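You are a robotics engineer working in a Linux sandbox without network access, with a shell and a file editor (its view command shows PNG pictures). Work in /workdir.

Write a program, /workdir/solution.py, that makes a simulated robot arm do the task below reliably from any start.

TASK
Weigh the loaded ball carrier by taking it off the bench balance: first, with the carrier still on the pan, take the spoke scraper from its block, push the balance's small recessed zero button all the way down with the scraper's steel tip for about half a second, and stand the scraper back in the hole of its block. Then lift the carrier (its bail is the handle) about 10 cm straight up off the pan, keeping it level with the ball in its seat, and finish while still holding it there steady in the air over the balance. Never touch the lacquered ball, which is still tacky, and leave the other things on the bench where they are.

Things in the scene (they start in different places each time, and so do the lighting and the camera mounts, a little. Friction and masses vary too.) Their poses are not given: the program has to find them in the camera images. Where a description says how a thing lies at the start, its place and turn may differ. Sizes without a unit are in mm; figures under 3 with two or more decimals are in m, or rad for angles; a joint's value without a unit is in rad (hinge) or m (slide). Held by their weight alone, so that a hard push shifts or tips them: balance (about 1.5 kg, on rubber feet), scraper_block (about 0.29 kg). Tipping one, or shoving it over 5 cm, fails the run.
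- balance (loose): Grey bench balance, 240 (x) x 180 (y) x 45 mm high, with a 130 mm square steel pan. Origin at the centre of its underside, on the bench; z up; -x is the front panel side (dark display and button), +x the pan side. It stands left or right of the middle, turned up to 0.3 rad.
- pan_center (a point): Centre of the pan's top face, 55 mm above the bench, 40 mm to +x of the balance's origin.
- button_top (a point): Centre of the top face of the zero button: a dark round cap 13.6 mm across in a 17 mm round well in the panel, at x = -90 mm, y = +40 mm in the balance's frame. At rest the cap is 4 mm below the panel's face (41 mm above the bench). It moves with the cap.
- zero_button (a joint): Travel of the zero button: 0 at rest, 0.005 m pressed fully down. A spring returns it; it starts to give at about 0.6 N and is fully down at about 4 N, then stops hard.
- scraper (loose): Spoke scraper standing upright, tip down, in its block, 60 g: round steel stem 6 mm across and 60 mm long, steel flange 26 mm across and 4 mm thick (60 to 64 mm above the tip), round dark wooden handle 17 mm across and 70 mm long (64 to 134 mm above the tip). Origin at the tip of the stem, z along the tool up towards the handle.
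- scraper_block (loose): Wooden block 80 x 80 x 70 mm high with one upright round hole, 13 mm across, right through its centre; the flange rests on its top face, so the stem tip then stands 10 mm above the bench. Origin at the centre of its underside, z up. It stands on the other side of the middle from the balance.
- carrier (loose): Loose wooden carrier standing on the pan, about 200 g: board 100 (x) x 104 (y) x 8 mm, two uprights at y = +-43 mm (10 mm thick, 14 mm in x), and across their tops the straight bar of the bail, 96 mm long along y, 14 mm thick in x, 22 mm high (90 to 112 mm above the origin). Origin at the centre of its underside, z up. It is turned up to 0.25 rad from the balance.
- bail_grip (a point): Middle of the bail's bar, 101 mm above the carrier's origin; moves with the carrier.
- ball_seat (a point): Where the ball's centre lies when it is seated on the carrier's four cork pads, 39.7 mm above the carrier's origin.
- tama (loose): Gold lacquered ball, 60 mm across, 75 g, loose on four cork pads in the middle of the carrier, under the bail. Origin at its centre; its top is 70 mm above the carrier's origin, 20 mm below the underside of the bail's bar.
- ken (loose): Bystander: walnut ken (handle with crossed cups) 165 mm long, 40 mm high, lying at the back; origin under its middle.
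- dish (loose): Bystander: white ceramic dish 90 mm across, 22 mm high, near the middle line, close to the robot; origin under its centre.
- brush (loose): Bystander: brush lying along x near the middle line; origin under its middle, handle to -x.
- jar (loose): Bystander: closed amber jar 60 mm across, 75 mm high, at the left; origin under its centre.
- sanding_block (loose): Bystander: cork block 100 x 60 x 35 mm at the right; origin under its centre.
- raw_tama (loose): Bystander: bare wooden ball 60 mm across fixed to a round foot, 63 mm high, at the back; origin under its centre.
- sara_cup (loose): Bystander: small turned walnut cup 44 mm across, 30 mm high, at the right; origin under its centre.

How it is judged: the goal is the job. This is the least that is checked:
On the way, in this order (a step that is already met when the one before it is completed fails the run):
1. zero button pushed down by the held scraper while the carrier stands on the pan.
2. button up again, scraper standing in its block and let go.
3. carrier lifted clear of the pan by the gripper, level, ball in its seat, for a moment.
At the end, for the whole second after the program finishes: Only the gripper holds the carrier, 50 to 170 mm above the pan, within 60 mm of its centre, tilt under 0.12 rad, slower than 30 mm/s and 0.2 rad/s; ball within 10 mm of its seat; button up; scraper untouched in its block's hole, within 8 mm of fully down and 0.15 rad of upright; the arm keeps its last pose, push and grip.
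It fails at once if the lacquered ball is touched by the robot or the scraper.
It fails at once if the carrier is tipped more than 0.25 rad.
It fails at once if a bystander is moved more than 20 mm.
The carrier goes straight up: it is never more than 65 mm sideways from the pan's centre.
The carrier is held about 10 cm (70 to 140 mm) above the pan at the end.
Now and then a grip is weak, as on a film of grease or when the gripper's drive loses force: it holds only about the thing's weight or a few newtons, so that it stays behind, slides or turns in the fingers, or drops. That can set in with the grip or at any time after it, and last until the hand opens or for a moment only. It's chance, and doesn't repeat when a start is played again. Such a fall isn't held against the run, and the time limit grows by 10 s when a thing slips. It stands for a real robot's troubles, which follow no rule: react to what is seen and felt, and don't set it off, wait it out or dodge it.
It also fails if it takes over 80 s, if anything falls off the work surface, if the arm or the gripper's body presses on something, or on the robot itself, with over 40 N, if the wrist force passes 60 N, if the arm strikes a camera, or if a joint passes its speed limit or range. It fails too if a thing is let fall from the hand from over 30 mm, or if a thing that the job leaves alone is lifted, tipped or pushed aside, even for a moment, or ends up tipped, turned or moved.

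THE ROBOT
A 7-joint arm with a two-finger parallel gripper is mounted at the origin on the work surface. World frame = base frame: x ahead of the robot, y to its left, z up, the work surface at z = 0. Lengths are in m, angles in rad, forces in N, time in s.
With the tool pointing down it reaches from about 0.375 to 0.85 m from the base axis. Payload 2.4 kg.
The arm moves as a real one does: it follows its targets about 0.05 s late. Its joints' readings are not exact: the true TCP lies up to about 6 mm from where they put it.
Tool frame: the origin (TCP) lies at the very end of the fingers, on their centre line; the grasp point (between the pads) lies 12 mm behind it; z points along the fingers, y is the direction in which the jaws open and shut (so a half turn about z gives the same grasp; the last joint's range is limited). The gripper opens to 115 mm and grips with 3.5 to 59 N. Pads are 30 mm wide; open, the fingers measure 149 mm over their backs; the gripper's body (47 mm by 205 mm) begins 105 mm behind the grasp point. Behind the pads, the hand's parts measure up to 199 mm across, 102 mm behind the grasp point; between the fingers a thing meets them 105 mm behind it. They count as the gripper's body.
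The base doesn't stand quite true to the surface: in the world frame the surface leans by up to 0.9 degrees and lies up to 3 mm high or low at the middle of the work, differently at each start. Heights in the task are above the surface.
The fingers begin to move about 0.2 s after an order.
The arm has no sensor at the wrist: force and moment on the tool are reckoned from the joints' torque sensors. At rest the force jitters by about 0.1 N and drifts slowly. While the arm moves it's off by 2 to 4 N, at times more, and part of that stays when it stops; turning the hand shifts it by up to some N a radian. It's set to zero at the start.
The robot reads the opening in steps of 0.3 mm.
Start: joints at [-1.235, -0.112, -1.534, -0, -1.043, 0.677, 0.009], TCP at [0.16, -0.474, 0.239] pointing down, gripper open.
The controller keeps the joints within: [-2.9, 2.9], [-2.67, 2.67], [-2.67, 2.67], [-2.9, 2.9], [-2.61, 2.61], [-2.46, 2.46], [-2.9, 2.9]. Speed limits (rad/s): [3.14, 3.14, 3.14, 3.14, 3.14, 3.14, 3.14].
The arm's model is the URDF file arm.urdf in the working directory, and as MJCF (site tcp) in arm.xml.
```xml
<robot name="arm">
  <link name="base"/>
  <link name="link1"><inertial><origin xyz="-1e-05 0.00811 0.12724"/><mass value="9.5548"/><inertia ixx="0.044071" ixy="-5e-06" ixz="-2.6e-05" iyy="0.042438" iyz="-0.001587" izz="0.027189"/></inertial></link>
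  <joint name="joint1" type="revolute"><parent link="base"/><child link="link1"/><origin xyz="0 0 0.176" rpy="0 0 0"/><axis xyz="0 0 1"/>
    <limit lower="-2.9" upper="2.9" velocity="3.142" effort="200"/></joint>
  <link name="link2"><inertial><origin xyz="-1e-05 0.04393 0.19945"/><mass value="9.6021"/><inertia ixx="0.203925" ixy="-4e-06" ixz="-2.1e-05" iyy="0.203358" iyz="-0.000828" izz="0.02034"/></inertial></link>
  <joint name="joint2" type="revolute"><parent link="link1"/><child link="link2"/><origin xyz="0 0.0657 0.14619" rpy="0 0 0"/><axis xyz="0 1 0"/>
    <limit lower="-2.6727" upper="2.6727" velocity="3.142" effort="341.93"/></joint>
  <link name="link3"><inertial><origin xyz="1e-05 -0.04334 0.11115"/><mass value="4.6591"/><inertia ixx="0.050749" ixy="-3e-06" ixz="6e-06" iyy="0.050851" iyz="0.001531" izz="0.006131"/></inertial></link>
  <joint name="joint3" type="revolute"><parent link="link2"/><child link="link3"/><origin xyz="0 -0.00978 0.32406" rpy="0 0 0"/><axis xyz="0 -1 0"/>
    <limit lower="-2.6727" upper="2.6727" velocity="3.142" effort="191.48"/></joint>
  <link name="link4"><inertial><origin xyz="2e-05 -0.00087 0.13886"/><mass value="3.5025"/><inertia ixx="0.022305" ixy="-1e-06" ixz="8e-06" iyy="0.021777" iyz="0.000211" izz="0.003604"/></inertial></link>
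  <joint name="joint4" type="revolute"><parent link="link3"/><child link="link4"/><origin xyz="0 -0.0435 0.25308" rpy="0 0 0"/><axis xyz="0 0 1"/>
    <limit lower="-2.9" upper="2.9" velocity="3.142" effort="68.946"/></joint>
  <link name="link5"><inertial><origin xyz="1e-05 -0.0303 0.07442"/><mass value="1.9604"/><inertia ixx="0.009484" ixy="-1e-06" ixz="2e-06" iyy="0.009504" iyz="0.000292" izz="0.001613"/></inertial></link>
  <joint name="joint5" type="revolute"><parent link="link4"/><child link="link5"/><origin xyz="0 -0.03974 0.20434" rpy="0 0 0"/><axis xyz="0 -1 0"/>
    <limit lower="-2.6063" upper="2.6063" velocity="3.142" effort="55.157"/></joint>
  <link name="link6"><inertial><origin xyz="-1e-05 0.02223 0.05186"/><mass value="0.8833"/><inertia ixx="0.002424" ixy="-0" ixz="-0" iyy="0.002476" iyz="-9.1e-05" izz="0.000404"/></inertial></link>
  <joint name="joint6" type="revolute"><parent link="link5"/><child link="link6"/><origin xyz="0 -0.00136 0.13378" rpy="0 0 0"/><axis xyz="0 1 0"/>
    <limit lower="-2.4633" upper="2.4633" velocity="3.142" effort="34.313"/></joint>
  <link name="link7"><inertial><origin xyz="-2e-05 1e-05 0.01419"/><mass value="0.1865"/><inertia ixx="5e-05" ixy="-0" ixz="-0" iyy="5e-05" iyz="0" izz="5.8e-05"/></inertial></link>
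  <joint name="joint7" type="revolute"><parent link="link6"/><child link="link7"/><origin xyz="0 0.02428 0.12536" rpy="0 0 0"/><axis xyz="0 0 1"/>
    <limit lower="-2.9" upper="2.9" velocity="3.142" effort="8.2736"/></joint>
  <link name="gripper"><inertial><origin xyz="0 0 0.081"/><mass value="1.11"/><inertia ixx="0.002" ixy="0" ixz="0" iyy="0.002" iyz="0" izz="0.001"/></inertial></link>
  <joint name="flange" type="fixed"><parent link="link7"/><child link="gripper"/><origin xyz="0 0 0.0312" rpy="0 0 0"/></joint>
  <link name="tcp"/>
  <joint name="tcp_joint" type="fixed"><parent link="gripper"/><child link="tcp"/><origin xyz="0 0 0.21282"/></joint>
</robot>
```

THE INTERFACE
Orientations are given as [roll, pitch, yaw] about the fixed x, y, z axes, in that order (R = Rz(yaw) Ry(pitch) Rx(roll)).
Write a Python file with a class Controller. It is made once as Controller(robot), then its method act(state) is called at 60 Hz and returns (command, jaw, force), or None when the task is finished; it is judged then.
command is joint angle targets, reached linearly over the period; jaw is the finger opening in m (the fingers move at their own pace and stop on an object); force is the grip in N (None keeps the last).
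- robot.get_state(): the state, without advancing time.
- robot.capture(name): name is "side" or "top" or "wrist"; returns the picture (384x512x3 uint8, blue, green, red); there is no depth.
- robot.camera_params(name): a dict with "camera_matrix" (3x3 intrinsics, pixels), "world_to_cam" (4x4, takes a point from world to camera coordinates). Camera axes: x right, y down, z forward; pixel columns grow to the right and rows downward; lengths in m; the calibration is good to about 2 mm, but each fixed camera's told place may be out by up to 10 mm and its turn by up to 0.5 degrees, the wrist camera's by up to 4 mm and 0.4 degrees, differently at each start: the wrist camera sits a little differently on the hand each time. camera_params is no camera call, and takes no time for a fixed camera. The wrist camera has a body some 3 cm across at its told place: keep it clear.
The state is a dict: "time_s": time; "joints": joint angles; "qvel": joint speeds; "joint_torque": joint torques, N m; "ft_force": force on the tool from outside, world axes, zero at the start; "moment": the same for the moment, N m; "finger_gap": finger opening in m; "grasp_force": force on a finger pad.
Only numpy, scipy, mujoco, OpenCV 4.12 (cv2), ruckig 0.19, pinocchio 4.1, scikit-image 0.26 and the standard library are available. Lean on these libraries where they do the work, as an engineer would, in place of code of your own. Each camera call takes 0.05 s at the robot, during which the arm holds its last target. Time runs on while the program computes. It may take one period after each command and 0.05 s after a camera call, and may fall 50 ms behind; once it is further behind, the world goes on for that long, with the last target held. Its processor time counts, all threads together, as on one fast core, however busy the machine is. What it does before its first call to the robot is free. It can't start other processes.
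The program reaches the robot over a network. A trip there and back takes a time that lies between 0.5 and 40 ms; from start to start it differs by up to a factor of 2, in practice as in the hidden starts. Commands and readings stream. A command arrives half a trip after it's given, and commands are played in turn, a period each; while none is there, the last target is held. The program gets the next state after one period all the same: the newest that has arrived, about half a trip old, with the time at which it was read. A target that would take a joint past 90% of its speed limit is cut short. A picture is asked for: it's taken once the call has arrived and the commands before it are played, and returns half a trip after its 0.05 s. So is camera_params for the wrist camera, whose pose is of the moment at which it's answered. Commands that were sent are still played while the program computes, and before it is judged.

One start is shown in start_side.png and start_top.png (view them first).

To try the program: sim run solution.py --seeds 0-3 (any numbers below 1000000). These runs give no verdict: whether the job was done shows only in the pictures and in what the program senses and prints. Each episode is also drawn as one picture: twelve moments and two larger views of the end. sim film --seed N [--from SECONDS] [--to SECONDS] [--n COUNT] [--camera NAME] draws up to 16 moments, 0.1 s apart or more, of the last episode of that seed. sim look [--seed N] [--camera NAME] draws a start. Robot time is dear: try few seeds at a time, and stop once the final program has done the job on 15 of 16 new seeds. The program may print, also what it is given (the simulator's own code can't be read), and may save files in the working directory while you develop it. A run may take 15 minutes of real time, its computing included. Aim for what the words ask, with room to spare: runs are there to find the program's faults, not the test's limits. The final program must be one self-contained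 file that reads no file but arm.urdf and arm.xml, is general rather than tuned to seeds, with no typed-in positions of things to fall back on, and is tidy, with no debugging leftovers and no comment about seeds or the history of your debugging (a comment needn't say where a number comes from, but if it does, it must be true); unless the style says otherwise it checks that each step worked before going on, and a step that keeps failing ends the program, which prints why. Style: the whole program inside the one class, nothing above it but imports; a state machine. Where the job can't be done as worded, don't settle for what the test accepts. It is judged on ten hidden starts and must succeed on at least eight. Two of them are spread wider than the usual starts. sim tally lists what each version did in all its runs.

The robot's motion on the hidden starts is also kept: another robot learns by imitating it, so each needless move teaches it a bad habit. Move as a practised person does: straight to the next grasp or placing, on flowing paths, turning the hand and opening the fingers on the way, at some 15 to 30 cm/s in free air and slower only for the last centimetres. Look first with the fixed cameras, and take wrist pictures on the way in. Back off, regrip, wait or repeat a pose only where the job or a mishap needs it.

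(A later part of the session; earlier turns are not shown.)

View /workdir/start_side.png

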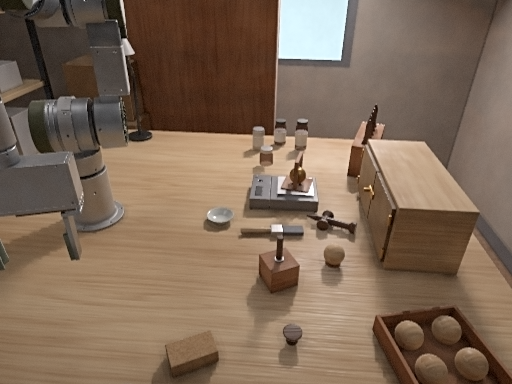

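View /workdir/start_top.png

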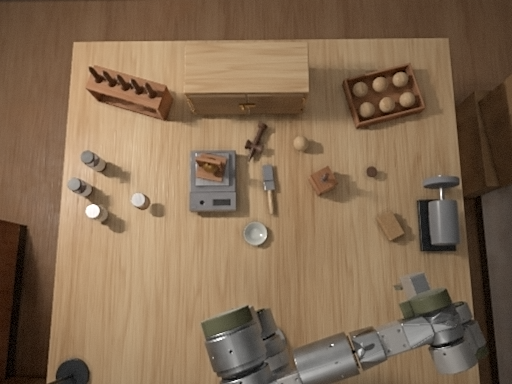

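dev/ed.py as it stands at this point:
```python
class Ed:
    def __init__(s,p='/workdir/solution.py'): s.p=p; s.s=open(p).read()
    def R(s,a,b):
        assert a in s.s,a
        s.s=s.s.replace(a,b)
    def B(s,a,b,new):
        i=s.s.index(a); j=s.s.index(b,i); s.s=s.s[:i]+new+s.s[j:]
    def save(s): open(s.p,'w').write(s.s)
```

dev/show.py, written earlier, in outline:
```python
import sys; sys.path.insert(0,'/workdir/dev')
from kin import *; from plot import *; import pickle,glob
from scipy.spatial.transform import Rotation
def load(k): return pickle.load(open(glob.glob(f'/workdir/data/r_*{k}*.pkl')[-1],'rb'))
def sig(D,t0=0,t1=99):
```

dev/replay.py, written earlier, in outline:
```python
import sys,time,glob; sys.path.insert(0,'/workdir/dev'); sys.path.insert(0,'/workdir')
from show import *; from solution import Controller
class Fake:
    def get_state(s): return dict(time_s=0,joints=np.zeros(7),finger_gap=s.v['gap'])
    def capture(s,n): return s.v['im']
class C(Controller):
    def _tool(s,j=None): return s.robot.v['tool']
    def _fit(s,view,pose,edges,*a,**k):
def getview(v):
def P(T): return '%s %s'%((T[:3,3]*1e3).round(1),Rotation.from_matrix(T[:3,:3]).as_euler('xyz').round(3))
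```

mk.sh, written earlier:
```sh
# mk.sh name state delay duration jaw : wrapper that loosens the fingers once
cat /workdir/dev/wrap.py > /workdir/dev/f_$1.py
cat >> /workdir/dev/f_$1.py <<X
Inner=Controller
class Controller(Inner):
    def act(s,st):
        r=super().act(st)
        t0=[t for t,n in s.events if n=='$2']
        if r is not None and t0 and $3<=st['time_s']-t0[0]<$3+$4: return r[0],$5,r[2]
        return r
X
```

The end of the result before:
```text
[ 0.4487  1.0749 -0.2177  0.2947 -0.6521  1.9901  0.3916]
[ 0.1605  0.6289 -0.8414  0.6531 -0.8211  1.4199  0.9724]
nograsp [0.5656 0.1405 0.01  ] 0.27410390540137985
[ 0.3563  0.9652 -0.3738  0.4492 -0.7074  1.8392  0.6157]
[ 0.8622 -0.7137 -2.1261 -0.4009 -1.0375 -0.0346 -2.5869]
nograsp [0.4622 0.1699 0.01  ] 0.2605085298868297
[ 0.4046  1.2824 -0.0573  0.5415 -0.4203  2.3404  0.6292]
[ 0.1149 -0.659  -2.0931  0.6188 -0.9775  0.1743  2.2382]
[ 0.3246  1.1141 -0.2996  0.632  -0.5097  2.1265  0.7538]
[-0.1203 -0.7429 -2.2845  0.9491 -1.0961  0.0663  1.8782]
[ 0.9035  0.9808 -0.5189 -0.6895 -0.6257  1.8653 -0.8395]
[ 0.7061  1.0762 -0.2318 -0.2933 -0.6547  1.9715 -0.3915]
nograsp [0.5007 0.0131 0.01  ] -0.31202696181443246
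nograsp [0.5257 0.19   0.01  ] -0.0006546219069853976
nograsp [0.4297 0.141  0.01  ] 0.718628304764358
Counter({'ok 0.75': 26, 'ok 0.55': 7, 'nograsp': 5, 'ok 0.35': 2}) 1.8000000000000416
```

```bash
cd /workdir; python - <<'E'
import sys; sys.path.insert(0,'/workdir/dev')
from ed import *
e=Ed()
e.R("""        return joints if missed < 0.001 and spare.min() > 0.1 and self.data.xpos[4:8, 2].min() > 0.17 else None
""","""        strain = np.abs(joints - self.posture)[[1, 2, 4, 5]].max()
        wrist_height = self.data.xpos[4:8, 2].min()
        return joints if missed < 0.001 and spare.min() > 0.1 and strain < 1.15 and wrist_height > 0.17 else None
""")
e.R("None if they cannot follow or the wrist gets low.","None if the arm cannot get there with ease.")
e.B("        for turn in sorted(","            end = stand",'''        hands = Rotation.from_euler("z", np.arange(12) * np.pi / 6).as_matrix() @ upright
        for hand in sorted(hands, key=lambda hand: abs(np.linalg.norm((stand - 0.37 * hand[:, 2])[:2]) - 0.45)):
''')
e.R("        hands = Rotation.from_euler(\"z\"","\n        # Easiest for the arm is a heading that leaves the wrist at a middling distance from the base.\n        hands = Rotation.from_euler(\"z\"")
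e.save()
E
sh dev/mk.sh drop _reach_button 0.4 0.3 0.022; sh dev/mk.sh drop2 _reach_block 1.7 0.3 0.022
sim run dev/f_drop.py --seeds 12; sim run dev/f_drop2.py --seeds 14;sh dev/mk.sh drop _reach_button 0.15 0.3 0.022; sim run dev/f_drop.py --seeds 18-19
```

```text
seed 12: ran (55.38 s, 0.6 s of it while the program computed)
  peaks (forces smoothed over 0.04 s; joint_speed as a share of its limit): {'wrist_N': 17.01, 'joint_speed': 0.57}
  printed:
    8.1 s: the scraper slipped out of the fingers
    24.1 s: the scraper did not enter the hole
    25.9 s: the scraper did not enter the hole
    27.7 s: the scraper did not enter the hole
    42.2 s: balance zeroed, the tip 6.6 mm down the well and 1.6 mm off centre
    47.4 s: scraper back in its block
    53.9 s: done: carrier held 99 mm above the pan, swung by 0.007 rad, ball in its seat
    /workdir/data/r_332_840_18741.pkl _reach_scraper@0.2 _grip_scraper@4.1 _reach_button@6.8 _find_fallen_scraper@8.1 _grip_fallen_scraper@10.2 _reach_block@21.5 _stand_scraper@22.3 _stand_scraper@24.1 _stand_scraper@25.9 _stand_scraper@27.7 _reach_scraper@30.1 _grip_scraper@35.2 _reach_button@37.9 _press_button@40.3 _reach_block@42.2 _stand_scraper@45.3 _reach_bail@47.4 _grip_bail@50.7 _lift_carrier@52.2 _hold_carrier@53.4 None@53.9
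seed 12 drawn, picture: /workdir/pics/film_28_12.png
1 run
seed 14: ran (23.72 s, 0.79 s of it while the program computed)
  peaks (forces smoothed over 0.04 s; joint_speed as a share of its limit): {'wrist_N': 14.61, 'joint_speed': 0.25}
  printed:
    10.9 s: balance zeroed, the tip 9.8 mm down the well and 0.9 mm off centre
    13.5 s: the scraper slipped out of the fingers
    22.2 s: stopping: the hand cannot turn the fallen scraper upright over its block
    /workdir/data/r_851_652_18764.pkl _reach_scraper@0.2 _grip_scraper@3.8 _reach_button@6.5 _press_button@8.8 _reach_block@10.9 _find_fallen_scraper@13.5 _grip_fallen_scraper@15.7 None@22.2
seed 14 drawn, picture: /workdir/pics/film_29_14.png
1 run
seed 18: ran (55.12 s, 0.9 s of it while the program computed)
  peaks (forces smoothed over 0.04 s; joint_speed as a share of its limit): {'wrist_N': 14.79, 'joint_speed': 0.57}
  printed:
    7.5 s: the scraper slipped out of the fingers
    23.7 s: the scraper did not enter the hole
    37.5 s: balance zeroed, the tip 6.1 mm down the well and 1.5 mm off centre
    42.2 s: scraper back in its block
    47.9 s: the carrier slipped in the fingers
    53.6 s: done: carrier held 100 mm above the pan, swung by 0.007 rad, ball in its seat
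    /workdir/data/r_068_648_18824.pkl _reach_scraper@0.2 _grip_scraper@3.8 _reach_button@6.5 _find_fallen_scraper@7.5 _grip_fallen_scraper@9.7 _reach_block@21.0 _stand_scraper@21.8 _stand_scraper@23.7 _reach_scraper@26.2 _grip_scraper@30.9 _reach_button@33.7 _press_button@35.6 _reach_block@37.5 _stand_scraper@40.1 _reach_bail@42.2 _grip_bail@45.1 _lift_carrier@46.6 _hold_carrier@47.9 _set_carrier_down@47.9 _reach_bail@49.8 _grip_bail@50.5 _lift_carrier@51.9 _hold_carrier@53.2 None@53.6
seed 19: ran (31.59 s, 0.99 s of it while the program computed)
  peaks (forces smoothed over 0.04 s; joint_speed as a share of its limit): {'wrist_N': 16.05, 'joint_speed': 0.57}
  printed:
    7.2 s: the scraper slipped out of the fingers
    23.5 s: the scraper did not enter the hole
    25.3 s: the scraper did not enter the hole
    26.8 s: the scraper did not enter the hole
    28.5 s: the scraper did not enter the hole
    30.2 s: stopping: the scraper did not enter the hole, 5 times now
    /workdir/data/r_088_994_18797.pkl _reach_scraper@0.2 _grip_scraper@3.5 _reach_button@6.2 _find_fallen_scraper@7.2 _grip_fallen_scraper@9.4 _reach_block@20.8 _stand_scraper@21.5 _stand_scraper@23.5 _stand_scraper@25.3 _stand_scraper@26.8 _stand_scraper@28.5 None@30.2
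seed 18 drawn, picture: /workdir/pics/film_31_18.png
seed 19 drawn, picture: /workdir/pics/film_31_19.png
2 run
```

```bash
cd /workdir; python - <<'E'
import sys; sys.path.insert(0,'/workdir/dev')
from show import *
o=[]
for k in('18741','18797'):
    D=load(k); V=[v for v in D['views'] if v['state'] in('_reach_block','_stand_scraper')][:4]; D['views']=V
    for v in V:
        g=[f for f in v['fits'] if f[0]=='<genexpr>']; v['fits']=[max(g,key=lambda f:f[2])]+[f for f in v['fits'] if f[0]!='<genexpr>']
        print('held before',(v['known']['held'][:3,3]*1e3).round(1))
    o.append(views(D,box=(150,0,150,200),k=3,n=4))
cv2.imwrite('/tmp/v.png',np.vstack(o)); cv2.imwrite('/tmp/s.png',np.vstack([sig(load('18797'),20,31),sig(load('18824'),44,54)]))
D=load('18824'); D['views']=D['views'][-7:]; views(D)
D=load('18764'); print(D['views'][-1]['known'], D['log'][-1][2])
D=load('18469'); D['views']=D['views'][:6]; views(D)
E
```

View /tmp/v.png

View /tmp/s.png

```text
held before [-75.8   0.   73.5]
held before [-67.9  -2.3  74.4]
held before [-64.1  -2.3  83.5]
held before [-59.   -1.9  90. ]
0 22.3 _reach_block <genexpr> [ 9.4 -0.4  1.9] [-3.125 -0.817  0.002] 0.6
0 22.3 _reach_block _fit_block [587.8 372.3  -5.5] [-0.001 -0.001  1.191] 1.0
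0 22.3 _reach_block _see_hole [588.2 372.3  -5.5] [-0.001 -0.001  1.191] 0.62
1 23.4 _stand_scraper <genexpr> [13.3 -0.   1.9] [-3.117 -0.821  0.002] 0.53
1 23.4 _stand_scraper _fit_block [589.  373.7  -5.8] [ 0.002 -0.     1.196] 0.91
2 25.2 _stand_scraper <genexpr> [18.5  1.5 11.4] [-3.122 -0.824  0.022] 0.63
2 25.2 _stand_scraper _fit_block [589.2 373.9  -6. ] [0.003 0.    1.198] 0.91
3 27.0 _stand_scraper <genexpr> [19.   2.3 18.2] [-3.124 -0.814  0.026] 0.77
3 27.0 _stand_scraper _fit_block [589.2 373.9  -6.3] [0.004 0.003 1.194] 0.91
held before [-84.4   0.   81.2]
held before [-84.2   0.4  80.5]
held before [-89.6  -0.6  78.9]
held before [-85.3  -0.1  76.8]
0 21.5 _reach_block <genexpr> [-6.8  0.1  8.1] [ 3.136 -0.819  0.004] 0.8
0 21.5 _reach_block _fit_block [573.7 169.7  -3.3] [ 0.006 -0.001  0.042] 1.0
0 21.5 _reach_block _see_hole [573.3 170.1  -3.3] [ 0.006 -0.001  0.042] 0.62
1 22.8 _stand_scraper <genexpr> [-11.6  -0.4   8.3] [ 3.138 -0.828  0.007] 0.77
1 22.8 _stand_scraper _fit_block [574.2 170.2  -3.3] [0.005 0.001 0.035] 0.94
2 24.6 _stand_scraper <genexpr> [-7.2 -0.   7.6] [ 3.135 -0.83   0.008] 0.77
2 24.6 _stand_scraper _fit_block [574.2 170.7  -3.3] [0.005 0.001 0.037] 1.0
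3 26.1 _stand_scraper <genexpr> [-4.6 -0.2  4. ] [ 3.138 -0.842  0.008] 0.73
3 26.1 _stand_scraper _fit_block [574.2 169.7  -3.2] [ 0.003 -0.     0.035] 1.0
0 45.1 _reach_bail _fit_balance [ 637.5 -210.    -1.7] [ 0.001  0.011 -0.249] 1.0
0 45.1 _reach_bail _fit_board [ 670.8 -222.4   53. ] [-0.001 -0.    -0.052] 1.0
0 45.1 _reach_bail _fit_carrier [ 671.4 -221.7   52.7] [-0.006 -0.01  -0.042] 0.84
1 46.6 _grip_bail _fit_board [ 670.6 -222.1   54.1] [-0.005 -0.009 -0.043] 1.0
2 47.9 _hold_carrier _fit_board [ 670.5 -221.2  147.3] [-0.005 -0.009 -0.044] 1.0
3 50.5 _reach_bail _fit_balance [ 636.7 -209.5   -2.4] [ 0.001  0.011 -0.248] 1.0
3 50.5 _reach_bail _fit_board [ 670.4 -222.4   52.2] [-0.001  0.    -0.051] 1.0
3 50.5 _reach_bail _fit_carrier [ 671.1 -221.1   51.9] [-0.001 -0.006 -0.038] 0.9
4 51.9 _grip_bail _fit_board [ 670.5 -222.4   53.9] [-0.001 -0.006 -0.036] 1.0
5 53.4 _hold_carrier _fit_board [ 670.3 -221.4  152.3] [-0.    -0.005 -0.039] 1.0
6 53.6 _hold_carrier _fit_board [ 670.4 -221.4  152.3] [-0.    -0.005 -0.039] 1.0
{'block': array([[ 0.9766, -0.215 ,  0.0019,  0.4956],
       [ 0.215 ,  0.9765, -0.0107,  0.3178],
       [ 0.0004,  0.0108,  0.9999, -0.0067],
       [ 0.    ,  0.    ,  0.    ,  1.    ]]), 'balance': array([[ 0.9767, -0.2147,  0.0009,  0.5505],
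       [ 0.2147,  0.9767,  0.0008, -0.1994],
       [-0.001 , -0.0006,  1.    , -0.0033],
       [ 0.    ,  0.    ,  0.    ,  1.    ]]), 'carrier': array([[ 0.9759, -0.2182,  0.    ,  0.586 ],
       [ 0.2182,  0.9759,  0.    , -0.1903],
       [ 0.    ,  0.    ,  1.    ,  0.0517],
       [ 0.    ,  0.    ,  0.    ,  1.    ]]), 'held': None, 'scraper': array([[-0.0093, -0.9935,  0.1131,  0.4734],
       [-0.0777,  0.1135,  0.9905,  0.125 ],
       [-0.9969,  0.0004, -0.0782,  0.0139],
       [ 0.    ,  0.    ,  0.    ,  1.    ]]), 'tool_to_camera': array([[ 0.0011, -1.    , -0.0013, -0.0177],
       [ 0.9754,  0.0014, -0.2203,  0.0261],
       [ 0.2203, -0.001 ,  0.9754,  0.2025],
       [ 0.    ,  0.    ,  0.    ,  1.    ]])} [[ 0.1066  0.9935 -0.0389  0.4917]
 [ 0.9333 -0.1134 -0.3407  0.227 ]
 [-0.3429 -0.     -0.9394  0.3   ]
 [ 0.      0.      0.      1.    ]]
2 2.8 _reach_scraper _fit_block [ 626.4 -136.2   -4.7] [-0.001 -0.011  1.401] 1.0
2 2.8 _reach_scraper _see_standing_scraper [ 627.5 -135.5    5.3] [-0.001 -0.011  1.401] 1.0
2 2.8 _reach_scraper _see_standing_scraper [ 628.1 -135.4    5.2] [ 0.    -0.015  1.401] 0.9
3 4.5 _grip_scraper _fit_gripped_scraper [-2.7  0.  74.8] [-3.141  0.001  0.   ] 0.77
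4 7.7 _reach_button _fit_hanging_scraper [-0.1 -0.2 78.2] [-3.139  0.006  0.   ] 0.74
4 7.7 _reach_button _fit_balance [485.2 192.5  -4.9] [-0.001  0.004 -0.273] 1.0
5 9.7 _press_button _fit_hanging_scraper [-0.2  0.  78.2] [-3.137  0.006  0.   ] 0.46
5 9.7 _press_button _fit_balance [485.2 192.4  -5. ] [ 0.001  0.005 -0.271] 0.92
```

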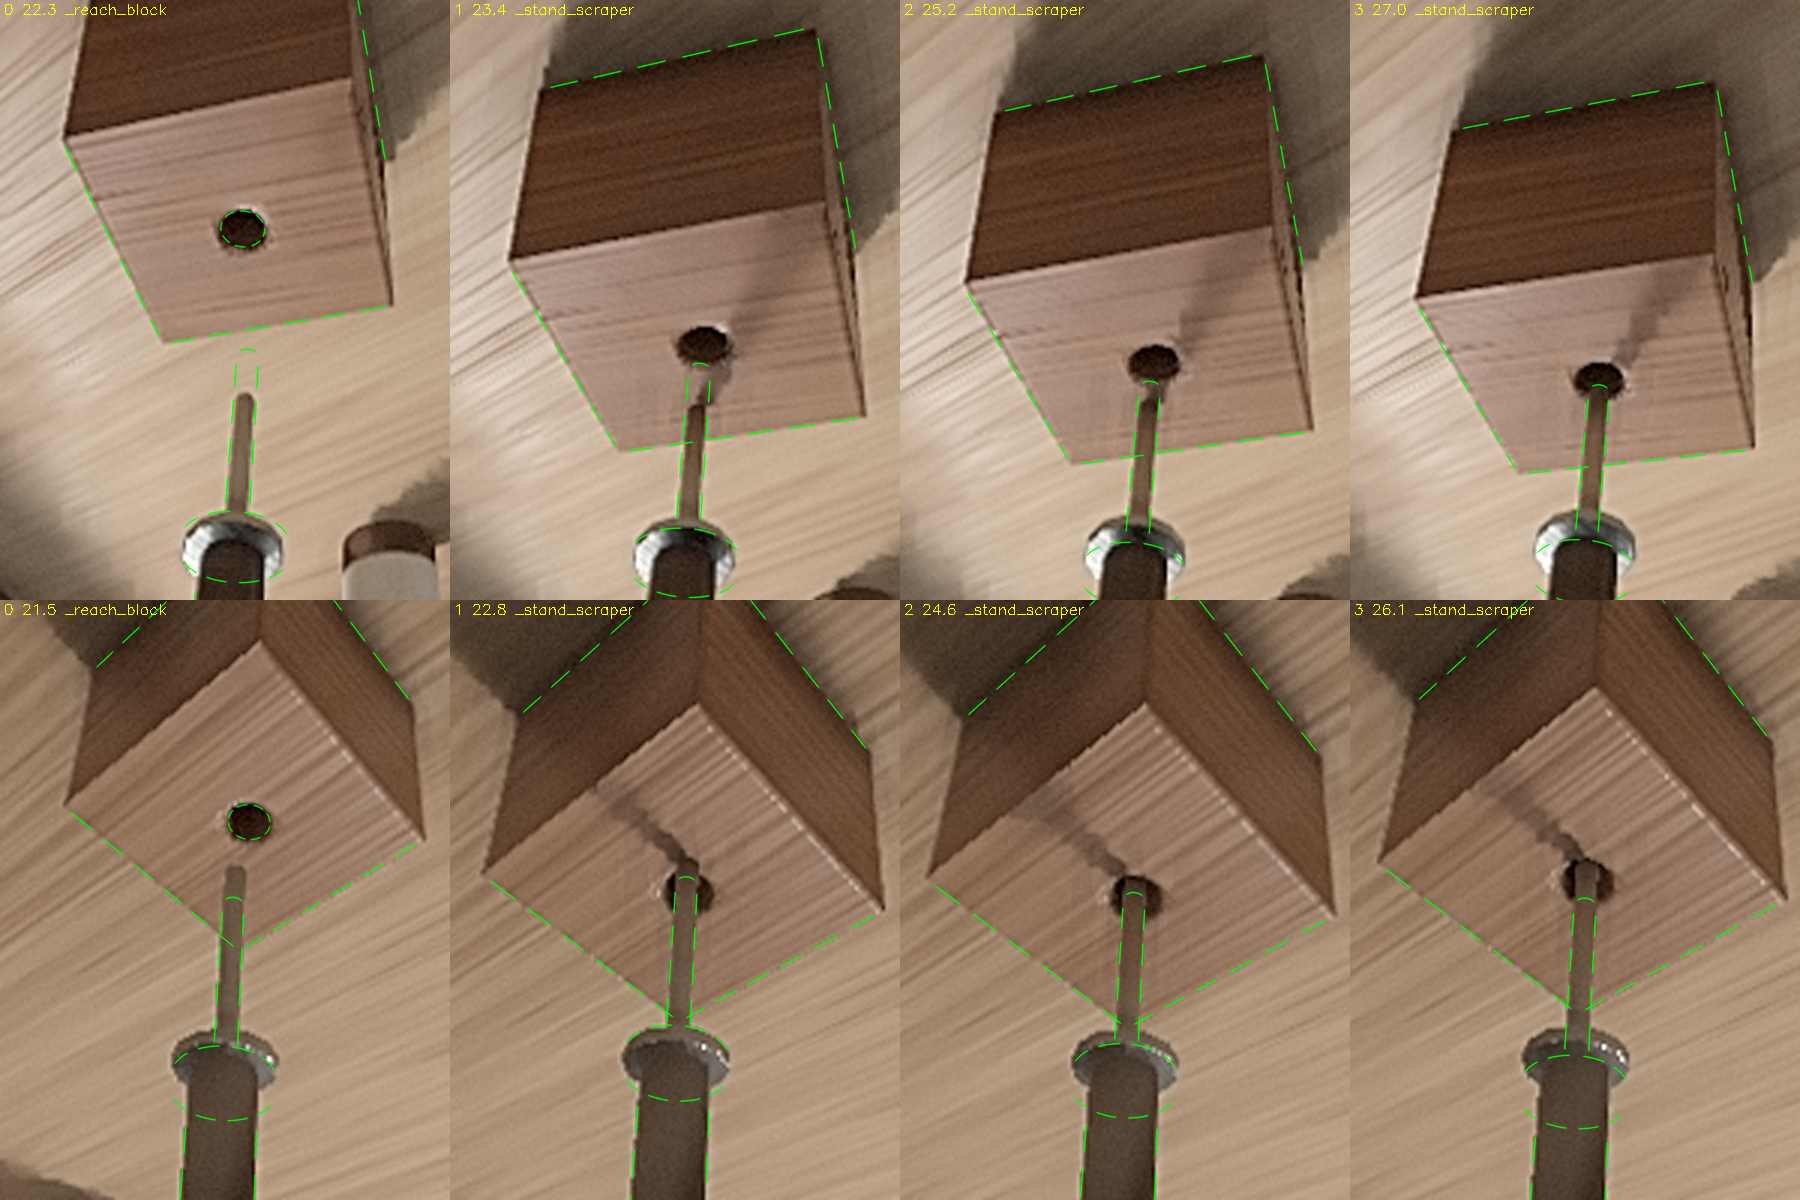

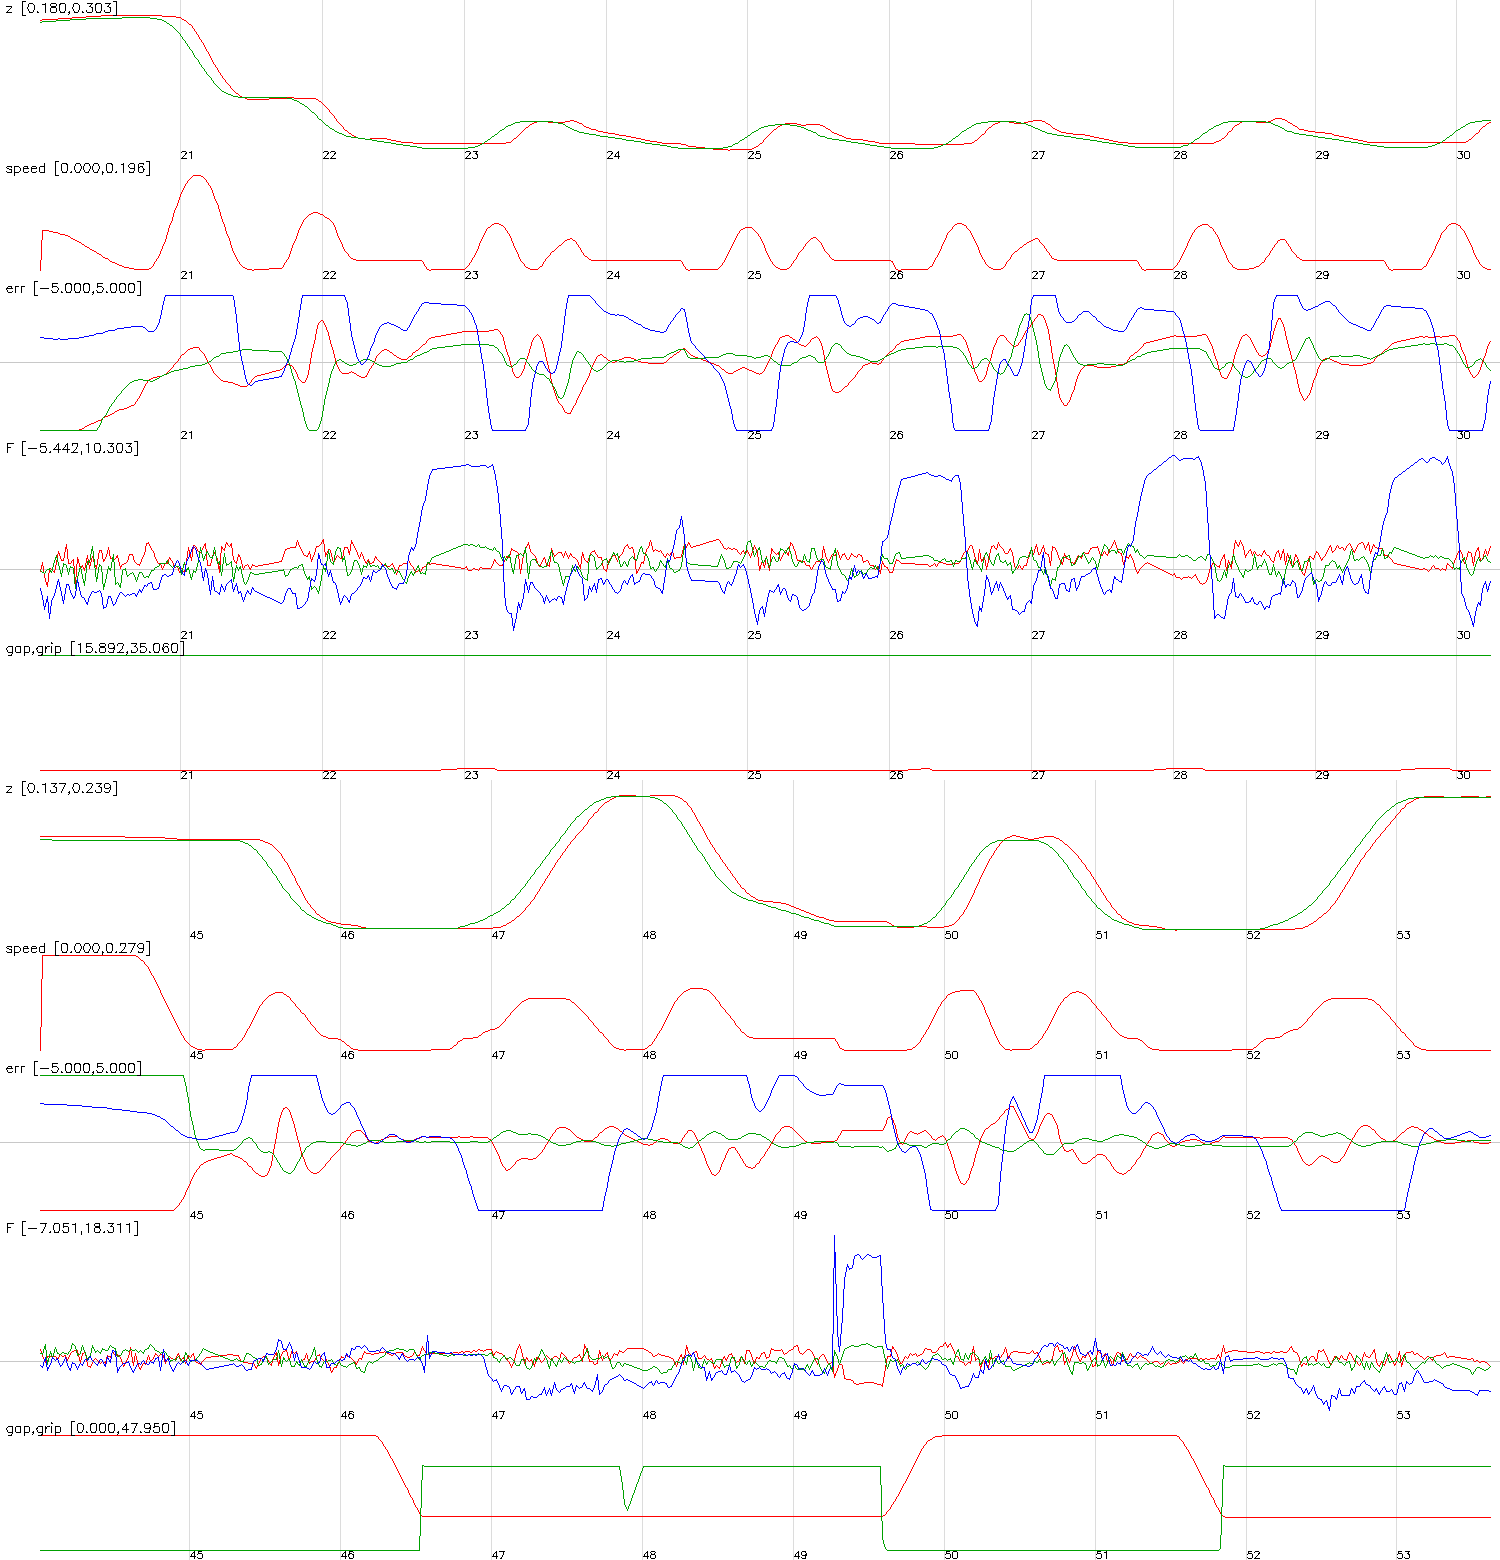

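```bash
cd /workdir; python - <<'E'
import sys; sys.path.insert(0,'/workdir/dev')
from ed import *
e=Ed()
e.B("            pose, share = self._fit_whole_scraper(local","        else:","            pose, share = self._fit_slanted_scraper(local)\n")
e.B("    def _fit_whole_scraper","    def _hanging_parts",'''    def _side_edges(self, view, pose):
        """The scraper seen from the side: its long edges, and those across it at tip, flange and handle's end."""
        eye = self._apply(np.linalg.inv(pose), view.eye)
        along = [self._rod(view, pose, self.STEM_R, 0.0, self.STEM - 0.008, 0.012),
                 self._rod(view, pose, self.HANDLE_R, self.FLANGE_TOP + 0.008, self.LENGTH, 0.012)]
        across = []
        for radius, z, outward, count in ((self.STEM_R, 0.0, -1, 2), (self.FLANGE_R, self.STEM, -1, 4),
                                          (self.FLANGE_R, self.FLANGE_TOP, 1, 4), (self.END_R, self.END, 1, 3)):
            far_side = outward * (eye[2] - z) > 0  # where the face shows, its far rim is the outline
            across.append(self._facing_arc(view, pose, -radius if far_side else radius, z, 2.4, count))
        return np.concatenate(along), across

    def _fit_lying_scraper(self, view, guess, height_spread):
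        """The best fit from starts that are scattered round `guess`."""
        along, across = self._side_edges(view, guess)
        middle = self._frame([0, 0, self.LYING_HOLD])
        edges = np.concatenate([along] + across) - middle[:3, 3]
        starts = np.r_[np.zeros((1, 6)), np.random.default_rng(0).normal(size=(20, 6))] * (0.004, 0.004, 0, 0, 0, 0.06)
        fits = [self._fit(view, self._moved(guess @ middle, start), edges,
                          (0.005, 0.005, height_spread, 0.03, 0.03, 0.07), (1, 0.5, 0), reaches=(6, 4, 2, 2))
                for start in starts]
        pose, share = max(fits, key=lambda fit: fit[1])
        return pose @ np.linalg.inv(middle), share

    def _fit_slanted_scraper(self, view):
        """Lines the scraper up by its long edges, then tries all its turns and slides about the pads' corner."""
        along, across = self._side_edges(view, self.held)
        pose, share = self._fit(view, self.held, along, (1e-4, 0.003, 1e-4, 0.02, 1e-4, 0.02), (1, 0.5, 0))
        pivot = self._apply(pose, [0, 0, self.lying_hold])
        turns, slides = np.arange(-0.3, 0.3, 0.01), np.arange(-0.015, 0.015, 0.0005)
        rotations = Rotation.from_euler("y", turns).as_matrix() @ pose[:3, :3]
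        scores = -1.5 * np.abs(turns)[:, None] - 20 * np.abs(slides)
        for edges, weight in zip(across, (1.5, 1.0, 0.3, 1.0)):
            local = edges[:, 1::3] + (slides - self.lying_hold)[:, None, None, None] * [0, 0, 1]
            scores += weight * self._edge_scores(view, np.einsum("tij,spkj->tspki", rotations, local) + pivot)
        t, s = np.unravel_index(scores.argmax(), scores.shape)
        return self._pose(pivot + (slides[s] - self.lying_hold) * rotations[t][:, 2], rotations[t]), share

    def _edge_scores(self, view, points):
        """How well edges lie on the picture's, for a grid of placings: rows x columns x pieces x points x 3."""
        light = cv2.extractChannel(view.maps, self.LIGHT)
        slopes = cv2.merge([cv2.Sobel(light, -1, 1, 0, scale=1 / 8), cv2.Sobel(light, -1, 0, 1, scale=1 / 8)])
        pixels = self._project(view, points).astype(np.float32)
        normals = self._normals(pixels[len(pixels) // 2, pixels.shape[1] // 2]).astype(np.float32)
        slope = cv2.remap(slopes, pixels.reshape(len(pixels), -1, 2), None, cv2.INTER_LINEAR).reshape(pixels.shape)
        return np.sqrt(np.abs(np.einsum("rcpkd,pkd->rcp", slope, normals) / pixels.shape[3]).clip(0, 0.08)).sum(2)

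''')
e.B("        light = cv2.extractChannel(view.maps, self.LIGHT)\n        slopes = cv2.merge([cv2.Sobel(light, -1, 1, 0, scale=1 / 8), cv2.Sobel(light, -1, 0, 1, scale=1 / 8)])\n        for part","    def _fit_gripped",'''        return [self._edge_scores(view, part[:, 1::3] * [1, -1, -1] + shifts[:, :, None, None])
                for part in self._hanging_parts()]

''')
e.R("self._fit_whole_scraper(view, guess, (0.005, 0.005, 0.002, 0.03, 0.03, 0.08),\n                                                      scatter=(0.004, 0.004, 0, 0, 0, 0.06))","self._fit_lying_scraper(view, guess, 0.002)")
e.R("self._fit_whole_scraper(view, self.scraper, (0.004, 0.004, 0.003, 0.04, 0.04, 0.06),\n                                              scatter=(0.004, 0.004, 0, 0, 0, 0.05))","self._fit_lying_scraper(view, self.scraper, 0.002)")
e.R("""        self._see_held_scraper(view)
        self._see_block(view, 0.0005)
""","""        if not self._slanted():
            self._see_held_scraper(view)
        self._see_block(view, 0.0005)
""")
e.save()
E
cat > /tmp/a.py <<'E'
import sys; sys.path.insert(0,'/workdir/dev')
from replay import *
o=[]
for k in ('18111','18083','18741','18824','18797'):
    D=load(k); v=[v for v in D['views'] if v['state']=='_reach_block'][0]; c,w=getview(v); c.lying_hold=.106
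    print(P(c.held)); c._see_held_scraper(w); print('  ',P(c.held),c.fits[0][2])
    l=c._from_tool(w); al,ac=c._side_edges(l,c.held); v['fits']=[('',c.held,0,c._project(l,c._apply(c.held,np.concatenate([al]+ac))))]; D['views']=[v]
    o.append(views(D,box=(170,40,100,260),k=3,n=1))
cv2.imwrite('/tmp/v.png',np.hstack(o))
D=load('18764'); c,w=getview(D['views'][-1]); c.posture=D['log'][0][1]
for lean in(.75,.55,.35):
  c.held=c._turned(-.106*np.cos(lean),.106*np.sin(lean),lean-np.pi/2+.08); c.goal=D['log'][-1][2]; del_=C._tool; C._tool=Controller._tool
  up=c._hand_for_upright(); stand=c._apply(c.block,[0,0,.01]); r=[]
  for t in np.arange(12)*np.pi/6:
    hand=Rotation.from_euler('z',t).as_matrix()@up; end=stand-hand@c.held[:3,3]; ok=False
    for lj in(-2,0,2):
        j=c._trace(np.r_[np.arctan2(end[1],end[0]),c.posture[1:6],lj],c._pose([*end[:2],.3],hand))
        ok|=j is not None and c._trace(j,c._pose(end,hand)) is not None
    r.append((int(c._hand_is_clear(end,hand)),int(ok)))
  print(lean,r); C._tool=del_
E
python /tmp/a.py
```

View /tmp/v.png

```text
[-93.3   0.   50.6] [ 3.142 -1.042  0.   ]
   [-94.6  -1.   51.3] [ 3.138 -1.042  0.   ] 0.7777777777777778
0 20.4 _reach_block  [-94.6  -1.   51.3] [ 3.138 -1.042  0.   ] 0
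[-89.7   0.   51.5] [ 3.142 -1.074  0.   ]
   [-89.2   4.2  52.4] [ 3.111 -1.064  0.   ] 0.7777777777777778
0 18.7 _reach_block  [-89.2   4.2  52.4] [ 3.111 -1.064  0.   ] 0
[-75.8   0.   73.5] [ 3.142 -0.819  0.   ]
   [-75.8   0.   73.5] [ 3.142 -0.819  0.   ] 0.3888888888888889
0 22.3 _reach_block  [-75.8   0.   73.5] [ 3.142 -0.819  0.   ] 0
[-86.5   0.   60.7] [ 3.142 -0.942  0.   ]
   [-86.9   0.6  63.6] [ 3.133 -0.922  0.   ] 0.7777777777777778
0 21.8 _reach_block  [-86.9   0.6  63.6] [ 3.133 -0.922  0.   ] 0
[-84.4   0.   81.2] [ 3.142 -0.814  0.   ]
   [-92.7   0.5  77. ] [ 3.138 -0.894  0.   ] 0.8888888888888888
0 21.5 _reach_block  [-92.7   0.5  77. ] [ 3.138 -0.894  0.   ] 0
0.75 [(1, 1), (1, 1), (1, 1), (1, 1), (1, 0), (1, 0), (1, 1), (1, 1), (1, 1), (1, 1), (1, 1), (1, 1)]
0.55 [(1, 1), (1, 1), (1, 1), (1, 0), (1, 0), (1, 0), (1, 1), (1, 1), (1, 1), (1, 1), (1, 0), (1, 1)]
0.35 [(1, 1), (1, 1), (1, 1), (1, 0), (1, 0), (1, 0), (1, 0), (1, 1), (1, 1), (1, 1), (1, 0), (1, 0)]
```

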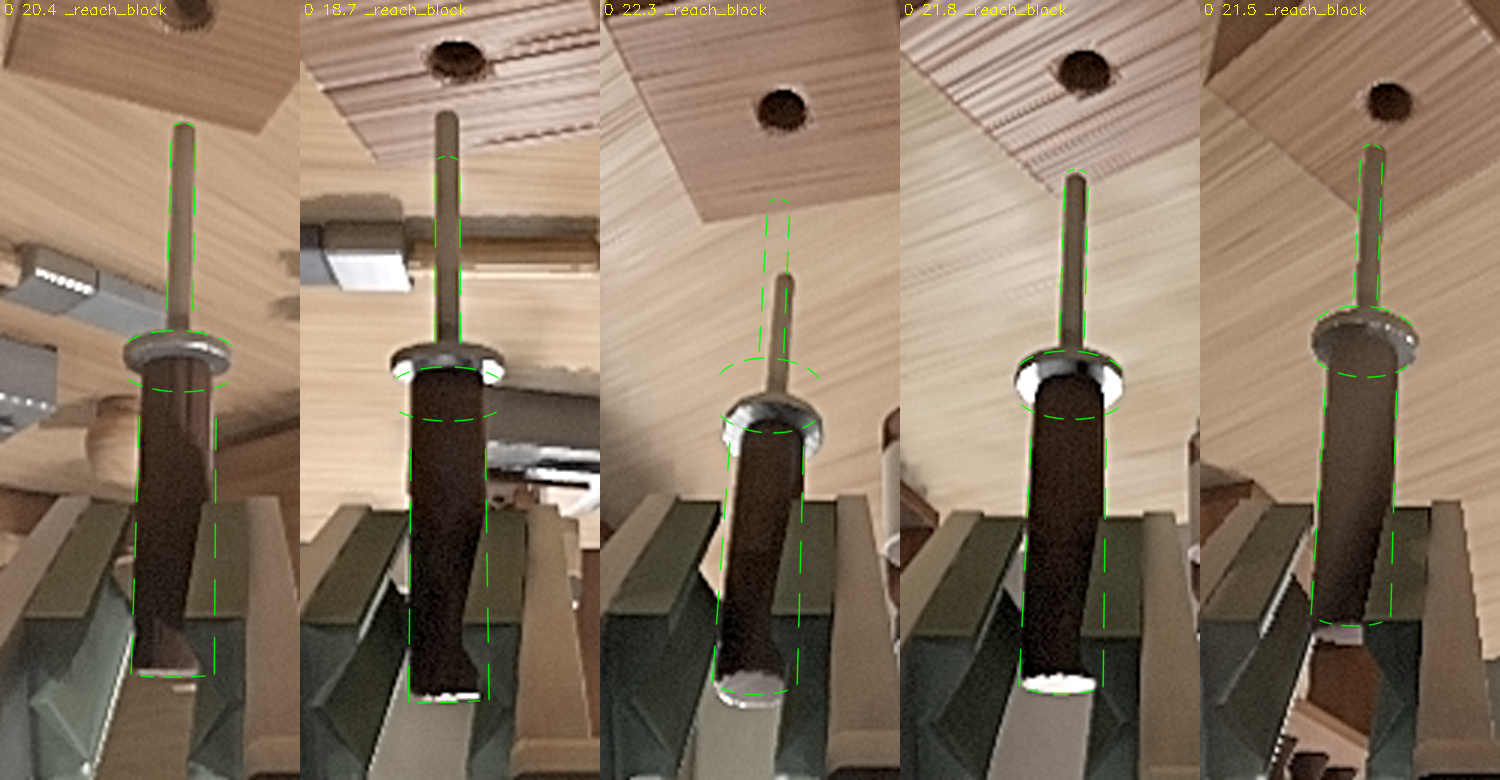

